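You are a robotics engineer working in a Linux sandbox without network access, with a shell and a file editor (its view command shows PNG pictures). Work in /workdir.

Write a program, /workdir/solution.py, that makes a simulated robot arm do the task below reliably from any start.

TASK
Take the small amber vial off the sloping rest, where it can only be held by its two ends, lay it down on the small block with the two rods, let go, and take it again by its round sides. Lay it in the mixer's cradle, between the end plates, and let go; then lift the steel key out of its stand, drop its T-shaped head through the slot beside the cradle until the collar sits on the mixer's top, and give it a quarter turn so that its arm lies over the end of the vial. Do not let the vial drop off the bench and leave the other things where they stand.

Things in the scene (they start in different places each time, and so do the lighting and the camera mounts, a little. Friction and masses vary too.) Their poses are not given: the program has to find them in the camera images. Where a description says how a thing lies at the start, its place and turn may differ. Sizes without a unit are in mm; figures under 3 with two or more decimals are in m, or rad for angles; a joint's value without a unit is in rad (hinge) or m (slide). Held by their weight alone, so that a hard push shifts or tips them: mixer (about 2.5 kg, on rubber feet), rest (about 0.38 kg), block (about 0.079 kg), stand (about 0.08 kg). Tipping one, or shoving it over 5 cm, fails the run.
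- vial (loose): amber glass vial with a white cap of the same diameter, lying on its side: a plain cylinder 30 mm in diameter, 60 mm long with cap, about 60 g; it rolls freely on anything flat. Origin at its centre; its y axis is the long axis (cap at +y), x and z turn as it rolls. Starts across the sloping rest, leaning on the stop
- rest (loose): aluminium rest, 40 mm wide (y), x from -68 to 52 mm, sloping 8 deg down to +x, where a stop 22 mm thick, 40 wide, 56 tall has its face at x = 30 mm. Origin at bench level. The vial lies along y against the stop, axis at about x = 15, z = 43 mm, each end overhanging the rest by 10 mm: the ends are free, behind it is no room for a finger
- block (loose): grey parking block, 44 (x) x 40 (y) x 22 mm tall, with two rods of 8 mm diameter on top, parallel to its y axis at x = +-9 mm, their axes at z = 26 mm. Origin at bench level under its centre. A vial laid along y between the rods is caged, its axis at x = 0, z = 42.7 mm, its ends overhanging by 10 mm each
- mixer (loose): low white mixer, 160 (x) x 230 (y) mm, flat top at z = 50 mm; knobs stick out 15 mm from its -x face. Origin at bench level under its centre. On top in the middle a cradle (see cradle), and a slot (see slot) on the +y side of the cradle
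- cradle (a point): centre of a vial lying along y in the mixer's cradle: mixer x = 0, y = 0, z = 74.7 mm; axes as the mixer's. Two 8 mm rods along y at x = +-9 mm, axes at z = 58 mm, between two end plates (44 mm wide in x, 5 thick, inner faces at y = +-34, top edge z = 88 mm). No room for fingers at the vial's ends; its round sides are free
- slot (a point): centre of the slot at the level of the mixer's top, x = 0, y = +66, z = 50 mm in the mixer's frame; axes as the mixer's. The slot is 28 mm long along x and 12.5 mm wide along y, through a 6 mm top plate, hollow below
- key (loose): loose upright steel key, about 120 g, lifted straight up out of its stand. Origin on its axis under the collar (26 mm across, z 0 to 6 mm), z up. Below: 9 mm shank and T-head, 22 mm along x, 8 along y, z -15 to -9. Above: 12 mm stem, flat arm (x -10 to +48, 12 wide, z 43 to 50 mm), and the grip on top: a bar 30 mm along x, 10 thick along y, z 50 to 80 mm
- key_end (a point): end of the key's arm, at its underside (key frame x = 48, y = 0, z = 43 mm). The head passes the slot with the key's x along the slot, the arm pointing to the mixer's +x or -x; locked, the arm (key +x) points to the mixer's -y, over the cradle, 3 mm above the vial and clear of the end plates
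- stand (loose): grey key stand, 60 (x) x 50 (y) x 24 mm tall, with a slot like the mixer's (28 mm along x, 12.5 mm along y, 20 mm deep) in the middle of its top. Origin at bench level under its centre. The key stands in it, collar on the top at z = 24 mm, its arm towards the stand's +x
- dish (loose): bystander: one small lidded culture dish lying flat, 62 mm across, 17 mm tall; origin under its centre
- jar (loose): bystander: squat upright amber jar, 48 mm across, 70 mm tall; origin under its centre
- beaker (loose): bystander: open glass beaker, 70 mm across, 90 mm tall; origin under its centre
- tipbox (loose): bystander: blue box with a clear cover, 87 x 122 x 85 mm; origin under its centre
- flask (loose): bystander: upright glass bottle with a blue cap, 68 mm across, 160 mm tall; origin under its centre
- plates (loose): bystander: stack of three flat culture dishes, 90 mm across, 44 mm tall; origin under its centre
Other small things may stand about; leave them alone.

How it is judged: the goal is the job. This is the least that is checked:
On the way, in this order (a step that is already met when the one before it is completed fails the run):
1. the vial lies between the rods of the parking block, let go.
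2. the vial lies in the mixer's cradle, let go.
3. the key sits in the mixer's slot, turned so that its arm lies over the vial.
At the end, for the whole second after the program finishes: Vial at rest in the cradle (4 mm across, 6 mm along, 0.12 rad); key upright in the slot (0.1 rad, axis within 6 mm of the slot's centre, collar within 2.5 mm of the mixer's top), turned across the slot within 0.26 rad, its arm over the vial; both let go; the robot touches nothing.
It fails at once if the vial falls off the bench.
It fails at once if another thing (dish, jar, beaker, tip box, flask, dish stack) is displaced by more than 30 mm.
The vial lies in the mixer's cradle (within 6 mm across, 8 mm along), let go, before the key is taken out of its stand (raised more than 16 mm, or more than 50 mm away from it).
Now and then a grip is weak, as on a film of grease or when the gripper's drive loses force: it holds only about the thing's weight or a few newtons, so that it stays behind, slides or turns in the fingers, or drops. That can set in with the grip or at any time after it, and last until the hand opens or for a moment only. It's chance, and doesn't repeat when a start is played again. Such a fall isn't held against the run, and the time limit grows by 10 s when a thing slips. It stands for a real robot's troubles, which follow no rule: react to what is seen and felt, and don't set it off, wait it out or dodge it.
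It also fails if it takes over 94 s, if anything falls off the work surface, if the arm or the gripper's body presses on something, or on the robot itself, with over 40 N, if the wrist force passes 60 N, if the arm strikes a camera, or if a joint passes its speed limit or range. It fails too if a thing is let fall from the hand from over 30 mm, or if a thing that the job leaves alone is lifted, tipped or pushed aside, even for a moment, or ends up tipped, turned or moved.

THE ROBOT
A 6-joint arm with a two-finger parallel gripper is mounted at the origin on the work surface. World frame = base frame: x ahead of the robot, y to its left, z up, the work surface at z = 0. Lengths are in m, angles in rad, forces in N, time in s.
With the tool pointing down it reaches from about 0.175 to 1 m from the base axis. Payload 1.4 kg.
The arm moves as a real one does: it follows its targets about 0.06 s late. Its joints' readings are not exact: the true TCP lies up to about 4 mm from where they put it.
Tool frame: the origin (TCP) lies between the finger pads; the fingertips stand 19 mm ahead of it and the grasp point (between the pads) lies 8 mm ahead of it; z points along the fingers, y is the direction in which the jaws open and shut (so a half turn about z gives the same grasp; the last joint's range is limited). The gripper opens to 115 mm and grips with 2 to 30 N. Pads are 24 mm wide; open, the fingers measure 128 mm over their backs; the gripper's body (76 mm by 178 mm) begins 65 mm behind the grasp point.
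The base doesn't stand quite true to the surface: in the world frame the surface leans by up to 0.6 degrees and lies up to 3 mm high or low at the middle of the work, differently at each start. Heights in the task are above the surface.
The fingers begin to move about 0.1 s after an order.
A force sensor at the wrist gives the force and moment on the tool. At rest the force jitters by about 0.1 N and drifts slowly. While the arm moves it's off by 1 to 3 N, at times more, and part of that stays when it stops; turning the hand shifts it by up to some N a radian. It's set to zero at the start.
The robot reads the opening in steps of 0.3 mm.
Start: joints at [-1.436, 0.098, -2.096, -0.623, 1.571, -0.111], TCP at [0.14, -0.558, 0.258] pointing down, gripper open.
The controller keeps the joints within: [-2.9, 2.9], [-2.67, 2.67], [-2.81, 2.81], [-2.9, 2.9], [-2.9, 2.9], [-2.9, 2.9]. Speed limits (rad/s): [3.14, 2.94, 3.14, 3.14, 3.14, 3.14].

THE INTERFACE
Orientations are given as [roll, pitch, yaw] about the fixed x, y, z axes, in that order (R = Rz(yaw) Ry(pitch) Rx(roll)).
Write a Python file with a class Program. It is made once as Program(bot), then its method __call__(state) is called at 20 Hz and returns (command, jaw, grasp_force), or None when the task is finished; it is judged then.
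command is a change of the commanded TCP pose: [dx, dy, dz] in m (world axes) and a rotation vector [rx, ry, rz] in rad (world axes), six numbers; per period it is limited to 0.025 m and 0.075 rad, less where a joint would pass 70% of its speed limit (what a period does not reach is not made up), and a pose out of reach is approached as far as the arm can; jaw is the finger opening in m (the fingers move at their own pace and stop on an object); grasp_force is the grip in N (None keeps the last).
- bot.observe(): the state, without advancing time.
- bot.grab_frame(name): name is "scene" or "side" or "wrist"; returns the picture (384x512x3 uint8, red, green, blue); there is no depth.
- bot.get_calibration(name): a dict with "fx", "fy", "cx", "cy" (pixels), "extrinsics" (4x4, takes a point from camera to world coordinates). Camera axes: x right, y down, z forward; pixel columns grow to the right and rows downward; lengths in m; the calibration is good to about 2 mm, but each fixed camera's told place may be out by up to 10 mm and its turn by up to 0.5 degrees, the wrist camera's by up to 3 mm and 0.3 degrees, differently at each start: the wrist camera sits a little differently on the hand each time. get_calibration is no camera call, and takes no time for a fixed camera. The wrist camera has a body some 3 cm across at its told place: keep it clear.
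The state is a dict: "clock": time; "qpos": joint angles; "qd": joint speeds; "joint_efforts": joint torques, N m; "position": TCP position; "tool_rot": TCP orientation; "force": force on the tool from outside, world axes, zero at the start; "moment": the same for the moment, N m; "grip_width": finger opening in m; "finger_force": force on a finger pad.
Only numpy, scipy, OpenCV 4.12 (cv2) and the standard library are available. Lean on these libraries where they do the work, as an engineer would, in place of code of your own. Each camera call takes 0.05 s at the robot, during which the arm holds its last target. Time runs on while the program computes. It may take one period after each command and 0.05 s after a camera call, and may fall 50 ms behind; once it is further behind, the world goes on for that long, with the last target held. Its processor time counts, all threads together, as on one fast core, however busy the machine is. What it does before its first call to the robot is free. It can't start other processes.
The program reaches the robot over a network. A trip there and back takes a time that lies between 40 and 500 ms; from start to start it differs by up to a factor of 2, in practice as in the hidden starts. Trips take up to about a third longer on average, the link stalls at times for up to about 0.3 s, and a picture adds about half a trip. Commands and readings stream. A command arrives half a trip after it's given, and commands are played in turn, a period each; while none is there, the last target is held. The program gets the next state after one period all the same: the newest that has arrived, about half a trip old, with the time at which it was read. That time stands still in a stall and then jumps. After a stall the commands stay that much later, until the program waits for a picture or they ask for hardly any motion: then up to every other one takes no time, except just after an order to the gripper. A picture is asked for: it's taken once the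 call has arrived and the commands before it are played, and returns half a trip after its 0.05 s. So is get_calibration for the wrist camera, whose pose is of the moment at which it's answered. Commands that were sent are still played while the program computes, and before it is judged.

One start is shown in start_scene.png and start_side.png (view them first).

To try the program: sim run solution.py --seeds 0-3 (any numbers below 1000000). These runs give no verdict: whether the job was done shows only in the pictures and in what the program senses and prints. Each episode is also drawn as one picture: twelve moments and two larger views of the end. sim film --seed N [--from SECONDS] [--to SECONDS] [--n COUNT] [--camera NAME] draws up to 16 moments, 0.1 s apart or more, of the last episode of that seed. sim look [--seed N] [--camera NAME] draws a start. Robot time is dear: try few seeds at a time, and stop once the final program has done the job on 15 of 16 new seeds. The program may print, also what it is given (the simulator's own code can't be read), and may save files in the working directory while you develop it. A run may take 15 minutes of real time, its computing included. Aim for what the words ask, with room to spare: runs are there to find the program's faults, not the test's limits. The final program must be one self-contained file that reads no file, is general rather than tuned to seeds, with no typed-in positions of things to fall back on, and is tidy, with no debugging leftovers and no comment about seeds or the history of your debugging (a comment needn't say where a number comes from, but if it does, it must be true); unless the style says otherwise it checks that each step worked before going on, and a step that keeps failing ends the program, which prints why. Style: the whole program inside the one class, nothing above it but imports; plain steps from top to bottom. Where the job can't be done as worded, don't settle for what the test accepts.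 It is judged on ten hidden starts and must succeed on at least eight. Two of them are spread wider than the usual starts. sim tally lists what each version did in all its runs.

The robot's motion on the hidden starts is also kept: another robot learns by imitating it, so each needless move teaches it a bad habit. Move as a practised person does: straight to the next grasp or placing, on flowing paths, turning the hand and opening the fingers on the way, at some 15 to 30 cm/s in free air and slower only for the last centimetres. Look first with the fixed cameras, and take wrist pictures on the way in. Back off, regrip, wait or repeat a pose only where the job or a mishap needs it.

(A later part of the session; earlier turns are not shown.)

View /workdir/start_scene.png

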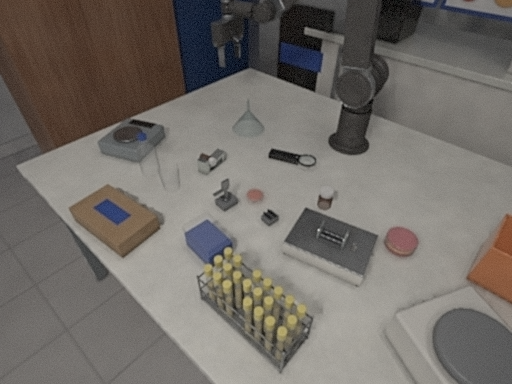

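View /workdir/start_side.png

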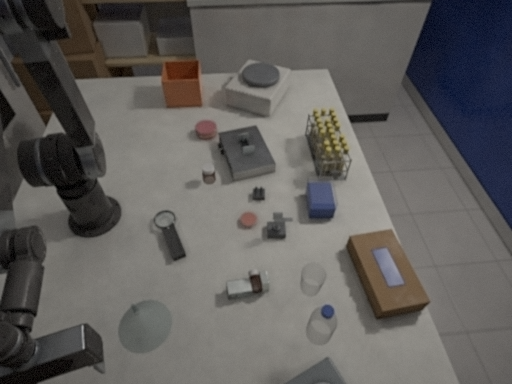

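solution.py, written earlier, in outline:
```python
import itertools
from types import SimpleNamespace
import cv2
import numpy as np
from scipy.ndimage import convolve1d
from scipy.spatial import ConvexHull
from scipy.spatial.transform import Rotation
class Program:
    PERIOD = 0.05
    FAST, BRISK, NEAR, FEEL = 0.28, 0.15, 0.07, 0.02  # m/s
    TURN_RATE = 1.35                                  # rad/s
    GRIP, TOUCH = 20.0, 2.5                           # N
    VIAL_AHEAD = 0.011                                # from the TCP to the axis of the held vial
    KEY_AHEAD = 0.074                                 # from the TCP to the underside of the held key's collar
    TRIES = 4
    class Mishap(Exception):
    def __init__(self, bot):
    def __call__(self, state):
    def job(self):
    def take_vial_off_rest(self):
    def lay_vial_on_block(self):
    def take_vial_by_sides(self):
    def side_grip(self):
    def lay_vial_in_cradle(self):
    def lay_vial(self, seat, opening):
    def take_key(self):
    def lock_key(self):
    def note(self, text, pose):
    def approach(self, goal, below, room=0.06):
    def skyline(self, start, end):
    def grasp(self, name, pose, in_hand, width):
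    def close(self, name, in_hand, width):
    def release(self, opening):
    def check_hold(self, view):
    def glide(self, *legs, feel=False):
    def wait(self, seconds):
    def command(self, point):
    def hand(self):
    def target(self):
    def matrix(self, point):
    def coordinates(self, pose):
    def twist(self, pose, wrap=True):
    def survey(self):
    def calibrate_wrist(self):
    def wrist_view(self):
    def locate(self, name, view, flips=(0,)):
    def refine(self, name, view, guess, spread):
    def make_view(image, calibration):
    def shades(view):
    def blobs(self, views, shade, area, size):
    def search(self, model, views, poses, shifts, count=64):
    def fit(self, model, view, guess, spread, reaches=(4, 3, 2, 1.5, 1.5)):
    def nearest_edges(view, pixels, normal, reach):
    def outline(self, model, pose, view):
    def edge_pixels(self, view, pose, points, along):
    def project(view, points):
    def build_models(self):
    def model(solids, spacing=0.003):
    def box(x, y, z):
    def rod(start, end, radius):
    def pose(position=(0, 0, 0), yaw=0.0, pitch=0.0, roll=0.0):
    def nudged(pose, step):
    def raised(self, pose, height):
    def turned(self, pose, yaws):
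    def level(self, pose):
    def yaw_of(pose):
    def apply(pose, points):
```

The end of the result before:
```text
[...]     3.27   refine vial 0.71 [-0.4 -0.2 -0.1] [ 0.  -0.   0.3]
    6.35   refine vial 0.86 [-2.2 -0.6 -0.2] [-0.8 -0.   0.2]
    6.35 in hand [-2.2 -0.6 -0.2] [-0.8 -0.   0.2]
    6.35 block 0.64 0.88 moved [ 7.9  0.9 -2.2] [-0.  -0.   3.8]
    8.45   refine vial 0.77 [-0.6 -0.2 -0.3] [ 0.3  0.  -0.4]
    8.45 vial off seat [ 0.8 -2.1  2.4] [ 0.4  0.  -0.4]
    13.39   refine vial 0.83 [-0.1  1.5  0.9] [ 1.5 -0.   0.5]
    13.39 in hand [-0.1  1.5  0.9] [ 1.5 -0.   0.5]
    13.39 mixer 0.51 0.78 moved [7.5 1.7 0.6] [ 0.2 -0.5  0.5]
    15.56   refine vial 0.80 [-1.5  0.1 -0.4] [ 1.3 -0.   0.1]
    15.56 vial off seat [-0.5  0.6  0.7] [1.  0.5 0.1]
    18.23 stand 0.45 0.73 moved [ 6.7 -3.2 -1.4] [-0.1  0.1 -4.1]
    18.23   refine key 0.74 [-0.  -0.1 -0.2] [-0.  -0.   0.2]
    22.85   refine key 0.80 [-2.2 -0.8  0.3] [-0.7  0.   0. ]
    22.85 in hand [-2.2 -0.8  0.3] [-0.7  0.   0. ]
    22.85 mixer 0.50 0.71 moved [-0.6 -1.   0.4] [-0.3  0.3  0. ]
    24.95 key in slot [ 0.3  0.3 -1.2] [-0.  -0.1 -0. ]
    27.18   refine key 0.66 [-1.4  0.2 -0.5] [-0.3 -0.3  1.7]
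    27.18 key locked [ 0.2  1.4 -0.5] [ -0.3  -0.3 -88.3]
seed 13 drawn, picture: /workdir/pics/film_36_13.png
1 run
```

View /workdir/pics/film_36_13.png

```bash
cd /workdir; cat > dev/show.py <<'E'
import sys;sys.path.insert(0,'.')
import pickle,cv2,numpy as np
from solution import Program
from types import SimpleNamespace as NS
V=Program.__new__(Program);V.build_models()
rec=pickle.load(open('data/run_%s.pkl'%sys.argv[1],'rb'))
lo,hi=(float(sys.argv[2]),float(sys.argv[3])) if len(sys.argv)>2 else (1.2,999)
out=[]
for i,(n,im,st) in enumerate(rec['pics']):
    if not lo<=st['clock']<=hi: continue
    sc=3 if n=='wrist' and len(sys.argv)<5 else 1.5
    a=cv2.convertScaleAbs(cv2.resize(im[:,:,::-1],None,fx=sc,fy=sc,interpolation=cv2.INTER_CUBIC),alpha=1.35)
    for k,(nm,j,pose,lens,bl,guess,(P,q)) in enumerate(rec['fits']):
        if j!=i or nm is None: continue
        v=NS(pose=pose,lens=lens,blockers=[(V.models[m],p) for m,p in bl])
        p,_=V.outline(V.models[nm],P,v)
        for u,w in (V.project(v,V.apply(P,p))+.5)*sc-.5:
            if abs(u)+abs(w)<1e4: cv2.circle(a,(int(round(u)),int(round(w))),1,(0,255,255) if nm in('vial','key') else (0,255,0),-1)
    if sc==3: a=a[330:970,470:1130]
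    else: a=cv2.resize(a,(660,495))
    a=cv2.copyMakeBorder(a,0,640-a.shape[0],0,0,0)
    cv2.putText(a,'%.1f'%st['clock'],(5,25),0,.8,(0,0,255),2);out.append(a)
while len(out)%3: out.append(out[0]*0)
cv2.imwrite('m1.png',np.vstack([np.hstack(out[i:i+3]) for i in range(0,len(out),3)]))
E
cat > dev/log.py <<'E'
import sys,pickle,numpy as np
np.set_printoptions(suppress=True,linewidth=200)
rec=pickle.load(open('data/run_%s.pkl'%sys.argv[1],'rb'))
a=list(map(float,sys.argv[2:]))
for lo,hi in zip(a[::2],a[1::2]):
  print()
  for st,aim,jaw,held in rec['log']:
    if lo<=st['clock']<=hi: print('%.2f'%st['clock'],(st['position']*1000).round(1),((st['position']-aim[:3])*1000).round(1),'yaw %.2f'%st['tool_rot'][2],'F',st['force'].round(1),'M',st['moment'].round(2),'w %.1f %.0f ff %.1f'%(st['grip_width']*1000,jaw*1000,st['finger_force']),held)
E
python3 dev/show.py 13; python3 dev/log.py 13 4 5 7.3 8.8 14.5 15.7 24.2 27.3
```

View /workdir/m1.png

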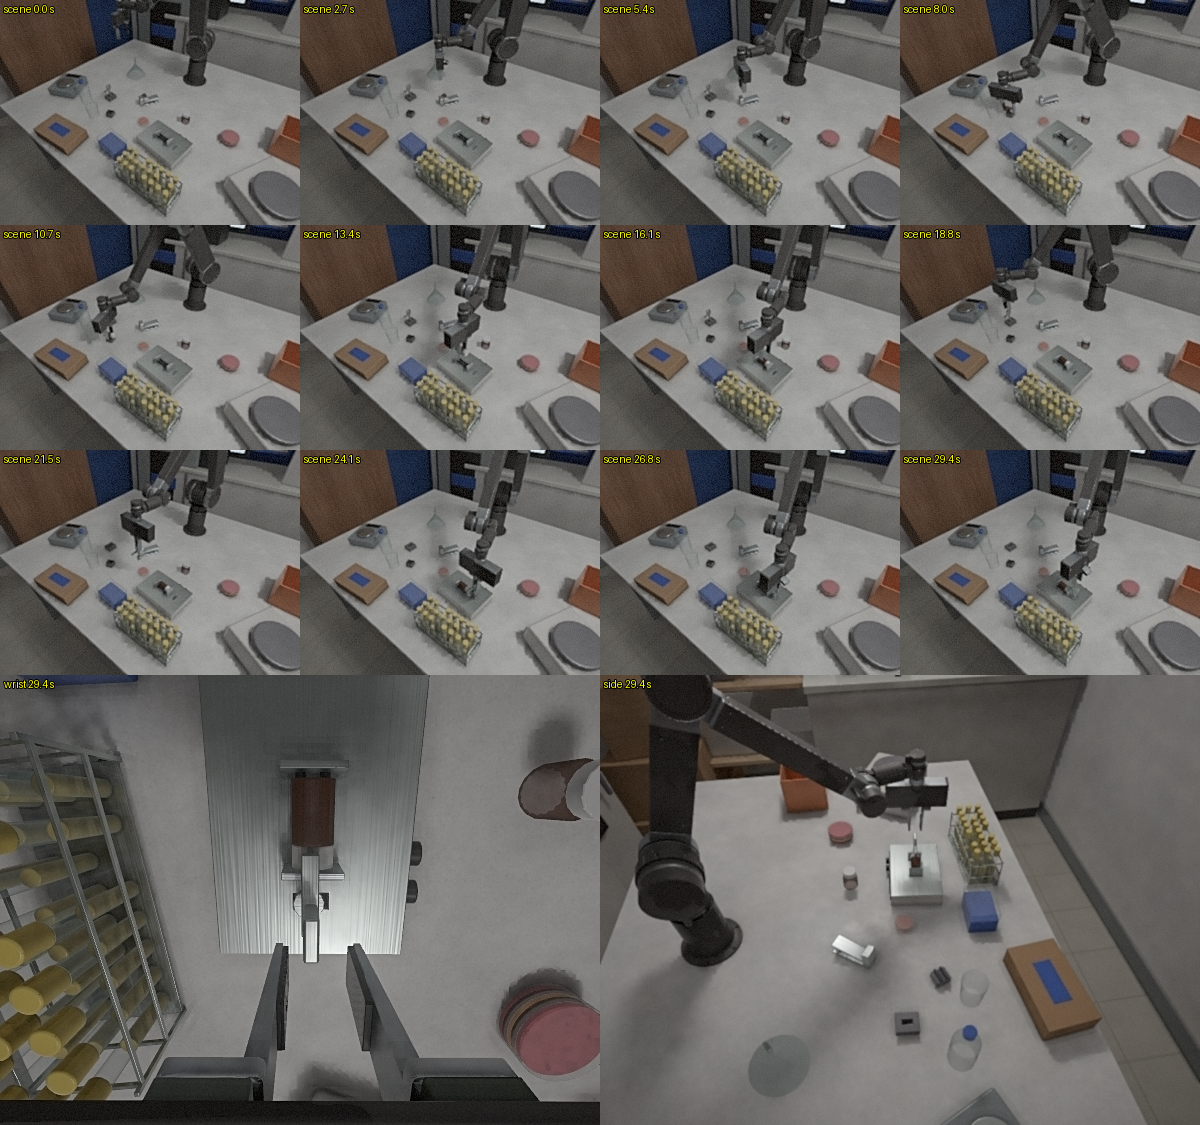

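```text

4.03 [ 425.9 -124.2   69.1] [ 0.1 -1.1 13.8] yaw -0.61 F [-0.3 -0.6 -0.5] M [ 0.01 -0.01  0.  ] w 78.1 78 ff 0.0 None
4.08 [ 425.4 -124.    63.6] [-0.4 -0.9  9.7] yaw -0.61 F [-0.3 -0.2 -0.7] M [ 0.01 -0.   -0.  ] w 78.1 78 ff 0.0 None
4.12 [ 425.2 -123.9   59.4] [-0.6 -0.8  6.1] yaw -0.61 F [ 0.1 -0.1 -0.5] M [-0.    0.01  0.01] w 78.1 78 ff 0.0 None
4.17 [ 425.3 -123.9   56.4] [-0.6 -0.8  3.3] yaw -0.61 F [ 0.2  0.1 -0.7] M [0.01 0.01 0.  ] w 78.1 78 ff 0.0 None
4.22 [ 425.5 -124.    54.5] [-0.3 -0.9  1.4] yaw -0.61 F [ 0.   0.3 -0.3] M [ 0.02 -0.    0.  ] w 78.1 78 ff 0.0 None
4.28 [ 425.7 -124.1   53.6] [-0.1 -1.   0.5] yaw -0.61 F [ 0.  -0.2 -0.1] M [ 0.02 -0.   -0.01] w 78.1 0 ff 0.0 None
4.33 [ 426.  -124.2   53.5] [ 0.2 -1.1  0.3] yaw -0.61 F [ 0.3 -0.1  0. ] M [0.01 0.   0.  ] w 78.1 0 ff 0.0 None
4.36 [ 426.1 -124.3   53.7] [ 0.3 -1.1  0.5] yaw -0.61 F [ 0.2 -0.1  0.2] M [ 0.   -0.01  0.  ] w 78.1 0 ff 0.0 None
4.42 [ 426.4 -124.3   54.1] [ 0.6 -1.2  0.9] yaw -0.61 F [ 0.3 -0.3  0.3] M [ 0.01 -0.    0.01] w 78.1 0 ff 0.0 None
4.47 [ 426.4 -124.4   54.3] [ 0.6 -1.3  1.1] yaw -0.61 F [ 0.2 -0.4  0.2] M [ 0.   -0.01  0.  ] w 78.1 0 ff 0.0 None
4.52 [ 426.6 -124.3   54.5] [ 0.8 -1.2  1.4] yaw -0.61 F [ 0.2 -0.3  0.1] M [ 0. -0. -0.] w 74.6 0 ff 0.0 None
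4.58 [ 426.7 -124.3   54.7] [ 0.9 -1.2  1.5] yaw -0.61 F [ 0.2 -0.1  0.2] M [ 0.01 -0.01  0.01] w 67.0 0 ff 0.0 None
4.62 [ 426.7 -124.3   54.7] [ 0.9 -1.2  1.5] yaw -0.61 F [-0.3 -1.1  0.1] M [-0.21  0.1  -0.  ] w 60.0 0 ff 16.8 None
4.67 [ 426.7 -124.2   54.7] [ 0.9 -1.1  1.5] yaw -0.61 F [ 0.2 -0.4  0.1] M [-0.03 -0.01 -0.  ] w 60.0 0 ff 20.0 None
4.72 [ 426.7 -124.2   54.7] [ 0.9 -1.1  1.3] yaw -0.61 F [ 0.1 -0.4  0.1] M [-0.03 -0.01 -0.  ] w 60.0 0 ff 20.0 vial
4.78 [ 426.7 -124.2   54.7] [ 0.9 -1.1  0.1] yaw -0.61 F [ 0.2 -0.3  0.1] M [-0.03 -0.02  0.01] w 60.0 0 ff 20.0 vial
4.83 [ 426.7 -124.2   54.7] [ 0.9 -1.1 -2.8] yaw -0.61 F [ 0.2 -0.3  0.2] M [-0.02 -0.01  0.01] w 60.0 0 ff 20.0 vial
4.88 [ 426.7 -124.1   54.7] [ 0.9 -1.  -8. ] yaw -0.61 F [ 0.1 -0.  -0.5] M [-0.   -0.01  0.  ] w 60.0 0 ff 20.0 vial
4.92 [ 426.8 -124.2   55. ] [  1.   -1.1 -15.6] yaw -0.61 F [ 0.1  0.  -0.6] M [ 0.02 -0.    0.  ] w 60.0 0 ff 20.0 vial
4.97 [ 426.6 -124.1   55.4] [  0.8  -1.  -25.3] yaw -0.61 F [ 0.2 -0.2 -0.9] M [-0.   -0.02 -0.  ] w 60.0 0 ff 20.0 vial

7.31 [ 633.  -220.4   67.9] [ 0.5 -1.2 14.7] yaw 0.32 F [ 0.5 -0.4 -1. ] M [0.02 0.01 0.01] w 60.0 0 ff 20.0 vial
7.35 [ 632.3 -220.1   63.3] [-0.1 -1.  11.2] yaw 0.32 F [ 0.3 -0.8 -0.9] M [0.04 0.   0.01] w 60.0 0 ff 20.0 vial
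7.41 [ 632.1 -220.    59.1] [-0.4 -0.8  8. ] yaw 0.32 F [ 0.3 -0.5 -0.8] M [ 0.02 -0.01  0.01] w 60.0 0 ff 20.0 vial
7.46 [ 632.1 -220.    56.9] [-0.4 -0.8  6.8] yaw 0.32 F [ 0.3 -0.2 -0.4] M [ 0.01 -0.    0.01] w 60.0 0 ff 20.0 vial
7.51 [ 632.2 -219.9   55.5] [-0.3 -0.8  6.3] yaw 0.32 F [ 0.4 -0.2 -0.3] M [ 0.02 -0.01  0.01] w 60.0 0 ff 20.0 vial
7.54 [ 632.3 -219.9   54.8] [-0.2 -0.8  6.5] yaw 0.32 F [ 0.1 -0.   1.8] M [0.08 0.02 0.01] w 60.0 0 ff 20.0 vial
7.61 [ 633.2 -220.2   54.6] [ 0.8 -1.1  7.1] yaw 0.32 F [ 0.7 -0.2  1.6] M [ 0.1  -0.04  0.01] w 60.0 0 ff 20.0 vial
7.66 [ 633.8 -220.4   54.4] [ 1.3 -1.2  0. ] yaw 0.32 F [1.2 0.3 3.6] M [ 0.19 -0.09 -0.  ] w 60.0 0 ff 20.0 vial
7.71 [ 634.4 -220.5   54.2] [ 1.9 -1.4 -0.2] yaw 0.32 F [1.7 0.9 5.3] M [ 0.26 -0.17 -0.01] w 60.0 76 ff 20.0 None
7.76 [ 635.1 -220.7   53.9] [ 2.6 -1.5 -0.5] yaw 0.32 F [2.6 1.2 8.1] M [ 0.37 -0.29 -0.02] w 60.0 76 ff 20.0 None
7.79 [ 635.5 -220.7   53.7] [ 3.  -1.6 -0.7] yaw 0.32 F [2.7 0.8 7.8] M [ 0.25 -0.31 -0.01] w 60.0 76 ff 20.0 None
7.86 [ 636.1 -221.    53.2] [ 3.6 -1.9 -1.2] yaw 0.32 F [-4.4  2.3 21. ] M [0.74 0.96 0.04] w 60.0 76 ff 20.0 None
7.89 [ 636.5 -221.3   53.2] [ 4.1 -2.1 -1.2] yaw 0.32 F [-3.7  1.8 20. ] M [0.66 0.84 0.03] w 60.0 76 ff 20.0 None
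7.96 [ 635.7 -221.    53.5] [ 3.2 -1.9 -0.9] yaw 0.32 F [ 0.9 -0.9  0.6] M [-0.02 -0.07  0.01] w 60.0 76 ff 20.0 None
8.01 [ 634.  -220.3   54.4] [ 1.6 -1.2  0.1] yaw 0.32 F [ 0.3 -0.3 -0.6] M [0.04 0.02 0.02] w 60.0 76 ff 20.0 None
8.05 [ 633.7 -220.2   55.5] [ 1.3 -1.   1.1] yaw 0.32 F [ 0.5 -0.5  0.7] M [ 0.01 -0.01  0.01] w 61.1 76 ff 0.0 None
8.11 [ 633.5 -220.    55.6] [ 1.  -0.9  1.2] yaw 0.32 F [ 0.4 -0.3  0. ] M [ 0.02 -0.01  0.01] w 67.3 76 ff 0.0 None
8.14 [ 633.4 -220.    55.5] [ 0.5 -0.4  0.6] yaw 0.32 F [ 0.5 -0.4 -0. ] M [ 0.02 -0.01  0.02] w 71.5 76 ff 0.0 None
8.51 [ 633.2 -219.9   54.7] [ 0.3 -0.3 -1.4] yaw 0.32 F [ 0.6 -0.3  0. ] M [ 0.01 -0.01  0.01] w 76.0 76 ff 0.0 None
8.56 [ 633.2 -219.9   54.8] [ 0.3 -0.3 -4.2] yaw 0.32 F [ 0.7 -0.3  0.1] M [ 0.02 -0.01  0.01] w 76.0 76 ff 0.0 None
8.61 [ 633.2 -219.9   54.8] [ 0.3 -0.3 -8.9] yaw 0.32 F [ 0.6 -0.3 -0. ] M [ 0.02 -0.01  0.01] w 76.0 76 ff 0.0 None
8.66 [ 633.1 -219.9   54.8] [  0.2  -0.3 -14.9] yaw 0.32 F [ 0.8 -0.2 -0. ] M [ 0.01 -0.01  0.01] w 76.0 76 ff 0.0 None
8.69 [ 632.8 -219.8   55. ] [ -0.1  -0.1 -21. ] yaw 0.32 F [ 0.7 -0.3 -0.4] M [ 0.01 -0.01  0.02] w 76.0 76 ff 0.0 None
8.76 [ 632.  -219.4   57.5] [ -0.9   0.2 -23.6] yaw 0.32 F [ 0.3 -0.4 -0.5] M [ 0.02 -0.01  0.02] w 76.0 76 ff 0.0 None

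14.55 [629.5 160.3  87.9] [-0.1  0.1  6.1] yaw 1.46 F [ 1.2  0.  -1. ] M [0.03 0.01 0.04] w 29.5 0 ff 20.0 vial
14.60 [629.7 160.3  87.3] [0.  0.1 5.9] yaw 1.46 F [ 0.2 -0.4  1.1] M [0.01 0.19 0.03] w 29.5 0 ff 20.0 vial
14.65 [630.  160.4  87.2] [0.4 0.2 0. ] yaw 1.46 F [-10.9  -1.3  16.9] M [-0.16  2.19  0.06] w 29.5 0 ff 20.0 vial
14.70 [630.6 160.5  87.4] [0.9 0.4 0.2] yaw 1.46 F [-13.1  -1.1  21.2] M [-0.13  2.58  0.06] w 29.5 44 ff 20.0 None
14.74 [631.  160.6  87.4] [1.3 0.5 0.3] yaw 1.46 F [-15.2  -1.3  25.9] M [-0.14  2.95  0.06] w 29.5 44 ff 20.0 None
14.80 [631.6 160.8  87.6] [2.  0.6 0.4] yaw 1.46 F [-15.2  -0.7  28.3] M [-0.02  2.91  0.09] w 29.5 44 ff 20.0 None
14.84 [632.2 160.9  87.6] [2.5 0.8 0.5] yaw 1.46 F [-15.6  -0.8  31.3] M [0.   2.97 0.09] w 29.5 44 ff 20.0 None
14.90 [633.  161.1  87.7] [3.4 0.9 0.5] yaw 1.46 F [-15.2  -0.8  32.9] M [-0.04  2.88  0.08] w 29.5 44 ff 20.0 None
14.95 [633.6 161.1  87.8] [3.9 1.  0.7] yaw 1.46 F [-14.   -0.9  32.7] M [-0.08  2.67  0.08] w 29.5 44 ff 20.0 None
14.98 [633.5 161.1  88. ] [3.9 0.9 0.9] yaw 1.46 F [-0.   1.6 14.9] M [0.33 0.13 0.04] w 29.5 44 ff 20.0 None
15.05 [631.1 160.5  87.9] [1.4 0.3 0.8] yaw 1.46 F [ 0.8 -0.4 -0.5] M [0.01 0.03 0.02] w 29.5 44 ff 20.0 None
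15.10 [630.4 160.3  87.9] [0.8 0.2 0.8] yaw 1.46 F [ 0.8 -0.1  0.5] M [0.01 0.01 0.04] w 31.6 44 ff 0.0 None
15.15 [630.  160.2  87.5] [0.4 0.1 0.4] yaw 1.46 F [ 0.8 -0.1 -0.1] M [0.02 0.01 0.02] w 37.1 44 ff 0.0 None
15.19 [629.8 160.1  87.2] [0.2 0.1 0.3] yaw 1.46 F [ 0.7 -0.2 -0.3] M [0.02 0.01 0.03] w 41.3 44 ff 0.0 None
15.61 [629.6 160.   86.4] [ 0.  -0.1 -1.8] yaw 1.46 F [ 1.  -0.  -0.1] M [0.02 0.   0.03] w 44.1 44 ff 0.0 None
15.66 [629.6 160.   86.4] [ 0.  -0.1 -4.7] yaw 1.46 F [ 1. -0. -0.] M [0.02 0.01 0.03] w 44.1 44 ff 0.0 None
15.70 [629.5 160.   86.3] [-0.1 -0.1 -9.9] yaw 1.46 F [ 1.1 -0.   0. ] M [0.02 0.   0.03] w 44.1 44 ff 0.0 None

24.25 [637.1 225.7 138.5] [0.4 0.5 8. ] yaw -0.11 F [ 0.4 -0.2 -1.1] M [ 0.02 -0.01  0.01] w 10.1 0 ff 20.0 key
24.28 [637.  225.7 137.6] [0.3 0.5 8.1] yaw -0.11 F [ 0.3 -0.1 -1.2] M [ 0.02 -0.01  0.01] w 10.1 0 ff 20.0 key
24.35 [636.9 225.6 136. ] [0.3 0.4 7.5] yaw -0.11 F [ 0.8 -0.  -1.2] M [0.03 0.01 0.  ] w 10.1 0 ff 20.0 key
24.38 [636.9 225.6 135.2] [0.2 0.4 7.7] yaw -0.11 F [ 0.5 -0.3 -1. ] M [ 0.02 -0.    0.01] w 10.1 0 ff 20.0 key
24.45 [636.8 225.6 133.8] [0.2 0.4 7.3] yaw -0.11 F [ 0.3 -0.2 -0.9] M [ 0.02 -0.    0.02] w 10.1 0 ff 20.0 key
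24.49 [636.8 225.6 132.9] [0.2 0.3 7.4] yaw -0.11 F [ 0.3 -0.6 -0.9] M [ 0.01 -0.    0.01] w 10.1 0 ff 20.0 key
24.55 [636.9 225.5 131.8] [0.2 0.3 7.3] yaw -0.11 F [ 0.4 -0.4 -1. ] M [ 0.02 -0.    0.02] w 10.1 0 ff 20.0 key
24.60 [636.8 225.6 130.8] [0.2 0.4 7.2] yaw -0.11 F [ 0.3 -0.4 -1.3] M [0.01 0.   0.01] w 10.1 0 ff 20.0 key
24.63 [636.9 225.6 130.1] [0.2 0.4 7.5] yaw -0.11 F [ 0.5 -0.4 -1.2] M [0.01 0.   0.  ] w 10.1 0 ff 20.0 key
24.70 [636.9 225.6 128.8] [0.2 0.3 6.9] yaw -0.11 F [ 0.3 -0.4 -1.2] M [ 0.01 -0.01  0.01] w 10.1 0 ff 20.0 key
24.74 [636.9 225.6 127.9] [0.2 0.3 6.6] yaw -0.11 F [ 0.4 -0.6 -1.1] M [ 0.02 -0.01  0.01] w 10.1 0 ff 20.0 key
24.80 [636.9 225.6 126.8] [0.2 0.3 5.7] yaw -0.11 F [ 0.2 -0.4 -1.3] M [ 0.02 -0.    0.02] w 10.1 0 ff 20.0 key
24.85 [636.8 225.6 125.8] [0.2 0.4 4.8] yaw -0.11 F [ 0.2 -0.3 -1.1] M [ 0.02 -0.    0.  ] w 10.1 0 ff 20.0 key
24.89 [636.9 225.6 124.9] [0.2 0.3 4. ] yaw -0.11 F [ 0.3 -0.3 -1. ] M [ 0.02 -0.    0.01] w 10.1 0 ff 20.0 key
24.95 [636.8 225.6 123.7] [0.2 0.3 2.8] yaw -0.11 F [ 0.3 -0.  -1.2] M [ 0.02 -0.01  0.02] w 10.1 0 ff 20.0 key
25.00 [637.3 225.7 123.4] [0.6 0.4 2.4] yaw -0.11 F [-0.8 -0.4  6.6] M [-0.04  0.31  0.01] w 10.1 0 ff 20.0 key
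25.05 [637.7 225.8 123.3] [1.1 0.6 2.4] yaw -0.11 F [-1.3 -0.6  8.2] M [-0.01  0.42  0.01] w 10.1 0 ff 20.0 key
25.10 [638.  225.8 123.3] [1.3 0.6 2.4] yaw -0.11 F [-1.4 -0.7  8.9] M [-0.02  0.47  0.02] w 10.1 0 ff 20.0 key
25.15 [638.1 225.9 123.3] [1.5 0.7 2.4] yaw -0.11 F [-1.5 -0.7  8.8] M [-0.02  0.46  0.01] w 10.1 0 ff 20.0 key
25.20 [638.1 225.9 123.3] [1.5 0.7 2.3] yaw -0.11 F [-1.5 -0.7  8.6] M [-0.02  0.47  0.01] w 10.1 0 ff 20.0 key
25.25 [638.1 225.9 123.3] [1.5 0.6 2.4] yaw -0.12 F [-0.8 -0.7  8. ] M [-0.    0.33  0.03] w 10.1 0 ff 20.0 key
25.30 [638.1 225.9 123.3] [1.5 0.6 2.4] yaw -0.13 F [-0.1 -0.5  7.5] M [-0.    0.18  0.02] w 10.1 0 ff 20.0 key
25.35 [638.2 225.9 123.4] [1.6 0.7 2.4] yaw -0.16 F [-0.1 -0.5  6.9] M [-0.01  0.13  0.03] w 10.1 0 ff 20.0 key
25.40 [638.2 225.9 123.4] [1.5 0.6 2.4] yaw -0.20 F [-0.4 -0.8  6.7] M [-0.02  0.13  0.03] w 10.1 0 ff 20.0 key
25.45 [638.2 225.9 123.4] [1.6 0.7 2.4] yaw -0.26 F [ 0.1 -0.7  6.6] M [-0.02  0.12  0.02] w 10.1 0 ff 20.0 key
25.50 [638.2 225.9 123.3] [1.5 0.7 2.4] yaw -0.32 F [-0.2 -1.4  6.4] M [-0.02  0.13  0.04] w 10.1 0 ff 20.0 key
25.55 [638.2 225.9 123.4] [1.6 0.6 2.4] yaw -0.39 F [-0.1 -0.8  5.5] M [-0.01  0.13  0.01] w 10.1 0 ff 20.0 key
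25.59 [638.2 225.8 123.3] [1.5 0.6 2.4] yaw -0.44 F [-0.2 -0.9  5.7] M [-0.02  0.12  0.02] w 10.1 0 ff 20.0 key
25.65 [638.2 225.8 123.4] [1.6 0.6 2.4] yaw -0.52 F [-0.3 -1.5  5.5] M [-0.02  0.12  0.01] w 10.1 0 ff 20.0 key
25.69 [638.2 225.8 123.4] [1.6 0.6 2.4] yaw -0.58 F [-0.1 -0.7  5.4] M [-0.02  0.11  0.02] w 10.1 0 ff 20.0 key
25.75 [638.2 225.8 123.4] [1.6 0.5 2.4] yaw -0.66 F [ 0.2 -0.8  6.2] M [-0.01  0.13  0.03] w 10.1 0 ff 20.0 key
25.80 [638.2 225.7 123.4] [1.6 0.5 2.4] yaw -0.73 F [-0.2 -0.9  6.4] M [-0.02  0.12  0.01] w 10.1 0 ff 20.0 key
25.84 [638.3 225.7 123.4] [1.6 0.5 2.4] yaw -0.78 F [-0.1 -0.2  6. ] M [-0.01  0.13  0.02] w 10.1 0 ff 20.0 key
25.90 [638.2 225.7 123.4] [1.6 0.5 2.4] yaw -0.86 F [-0.7 -0.8  5.9] M [-0.01  0.12  0.02] w 10.1 0 ff 20.0 key
25.95 [638.2 225.7 123.4] [1.6 0.5 2.4] yaw -0.93 F [ 0.1 -0.3  6. ] M [-0.01  0.13  0.02] w 10.1 0 ff 20.0 key
26.00 [638.2 225.7 123.4] [1.6 0.5 2.4] yaw -1.00 F [-0.3 -0.4  5.7] M [-0.02  0.13  0.01] w 10.1 0 ff 20.0 key
26.05 [638.3 225.7 123.4] [1.6 0.5 2.4] yaw -1.06 F [-0.2 -0.7  5.4] M [-0.02  0.13  0.02] w 10.1 0 ff 20.0 key
26.10 [638.3 225.7 123.4] [1.6 0.5 2.4] yaw -1.13 F [-0.8 -0.4  5.7] M [-0.02  0.12  0.02] w 10.1 0 ff 20.0 key
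26.15 [638.2 225.7 123.3] [1.6 0.5 2.4] yaw -1.20 F [-0.2 -0.1  5.7] M [-0.02  0.13  0.01] w 10.1 0 ff 20.0 key
26.20 [638.3 225.7 123.4] [1.6 0.5 2.4] yaw -1.27 F [-0.4 -0.5  6. ] M [-0.01  0.14  0.02] w 10.1 0 ff 20.0 key
26.25 [638.3 225.7 123.4] [1.6 0.5 2.4] yaw -1.33 F [ 0.1 -0.4  5.6] M [-0.02  0.13  0.01] w 10.1 0 ff 20.0 key
26.30 [638.3 225.7 123.4] [1.6 0.5 2.4] yaw -1.40 F [-0.3 -0.6  6.3] M [-0.01  0.14  0.02] w 10.1 0 ff 20.0 key
26.34 [638.3 225.7 123.4] [1.6 0.5 2.4] yaw -1.46 F [-0.  -0.1  6.3] M [-0.02  0.13  0.01] w 10.1 0 ff 20.0 key
26.40 [638.3 225.7 123.4] [1.6 0.5 2.4] yaw -1.53 F [-0.7  0.2  6.2] M [-0.01  0.14  0.  ] w 10.1 0 ff 20.0 key
26.45 [638.3 225.7 123.4] [1.6 0.5 2.4] yaw -1.59 F [-0.3 -0.2  6.1] M [-0.    0.14 -0.  ] w 10.1 30 ff 20.0 None
26.50 [638.3 225.7 123.4] [1.6 0.5 2.4] yaw -1.63 F [0.1 0.  6.2] M [-0.01  0.14  0.01] w 10.1 30 ff 20.0 None
26.54 [638.3 225.7 123.4] [1.6 0.5 2.4] yaw -1.66 F [ 0.2 -0.1  5.8] M [-0.01  0.15  0.  ] w 10.1 30 ff 20.0 None
26.60 [638.3 225.7 123.4] [1.6 0.5 2.4] yaw -1.67 F [-0.2  0.   5.9] M [-0.02  0.14  0.01] w 10.1 30 ff 20.0 None
26.65 [638.2 225.7 123.4] [1.6 0.5 2.4] yaw -1.68 F [-0.3 -0.3  6. ] M [-0.01  0.14  0.  ] w 10.1 30 ff 20.0 None
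26.70 [638.3 225.7 123.4] [1.6 0.5 2.4] yaw -1.68 F [-0.3 -0.3  6. ] M [-0.02  0.15  0.01] w 10.1 30 ff 20.0 None
26.74 [638.2 225.7 123.3] [1.6 0.5 2.4] yaw -1.68 F [-0.4 -0.3  6.1] M [-0.02  0.14  0.02] w 10.1 30 ff 20.0 None
26.80 [637.6 225.6 122.5] [1.  0.3 1.6] yaw -1.68 F [ 0.4 -0.   0.1] M [ 0.02  0.   -0.  ] w 14.2 30 ff 0.0 None
26.85 [637.2 225.5 121.8] [0.6 0.2 0.9] yaw -1.68 F [ 0.1  0.3 -0.3] M [ 0.01  0.01 -0.  ] w 20.8 30 ff 0.0 None
26.89 [637.2 225.5 121.6] [0.3 0.1 0.2] yaw -1.68 F [ 0.2  0.3 -0.1] M [ 0.    0.01 -0.01] w 26.0 30 ff 0.0 None
27.23 [636.9 225.3 121.1] [ 0.1  0.  -1.4] yaw -1.68 F [0.3 0.3 0. ] M [ 0.01  0.01 -0.01] w 29.8 30 ff 0.0 None
27.28 [636.9 225.4 121.1] [ 0.1  0.1 -4.2] yaw -1.68 F [0.3 0.3 0.1] M [ 0.02  0.01 -0.  ] w 29.8 30 ff 0.0 None
```

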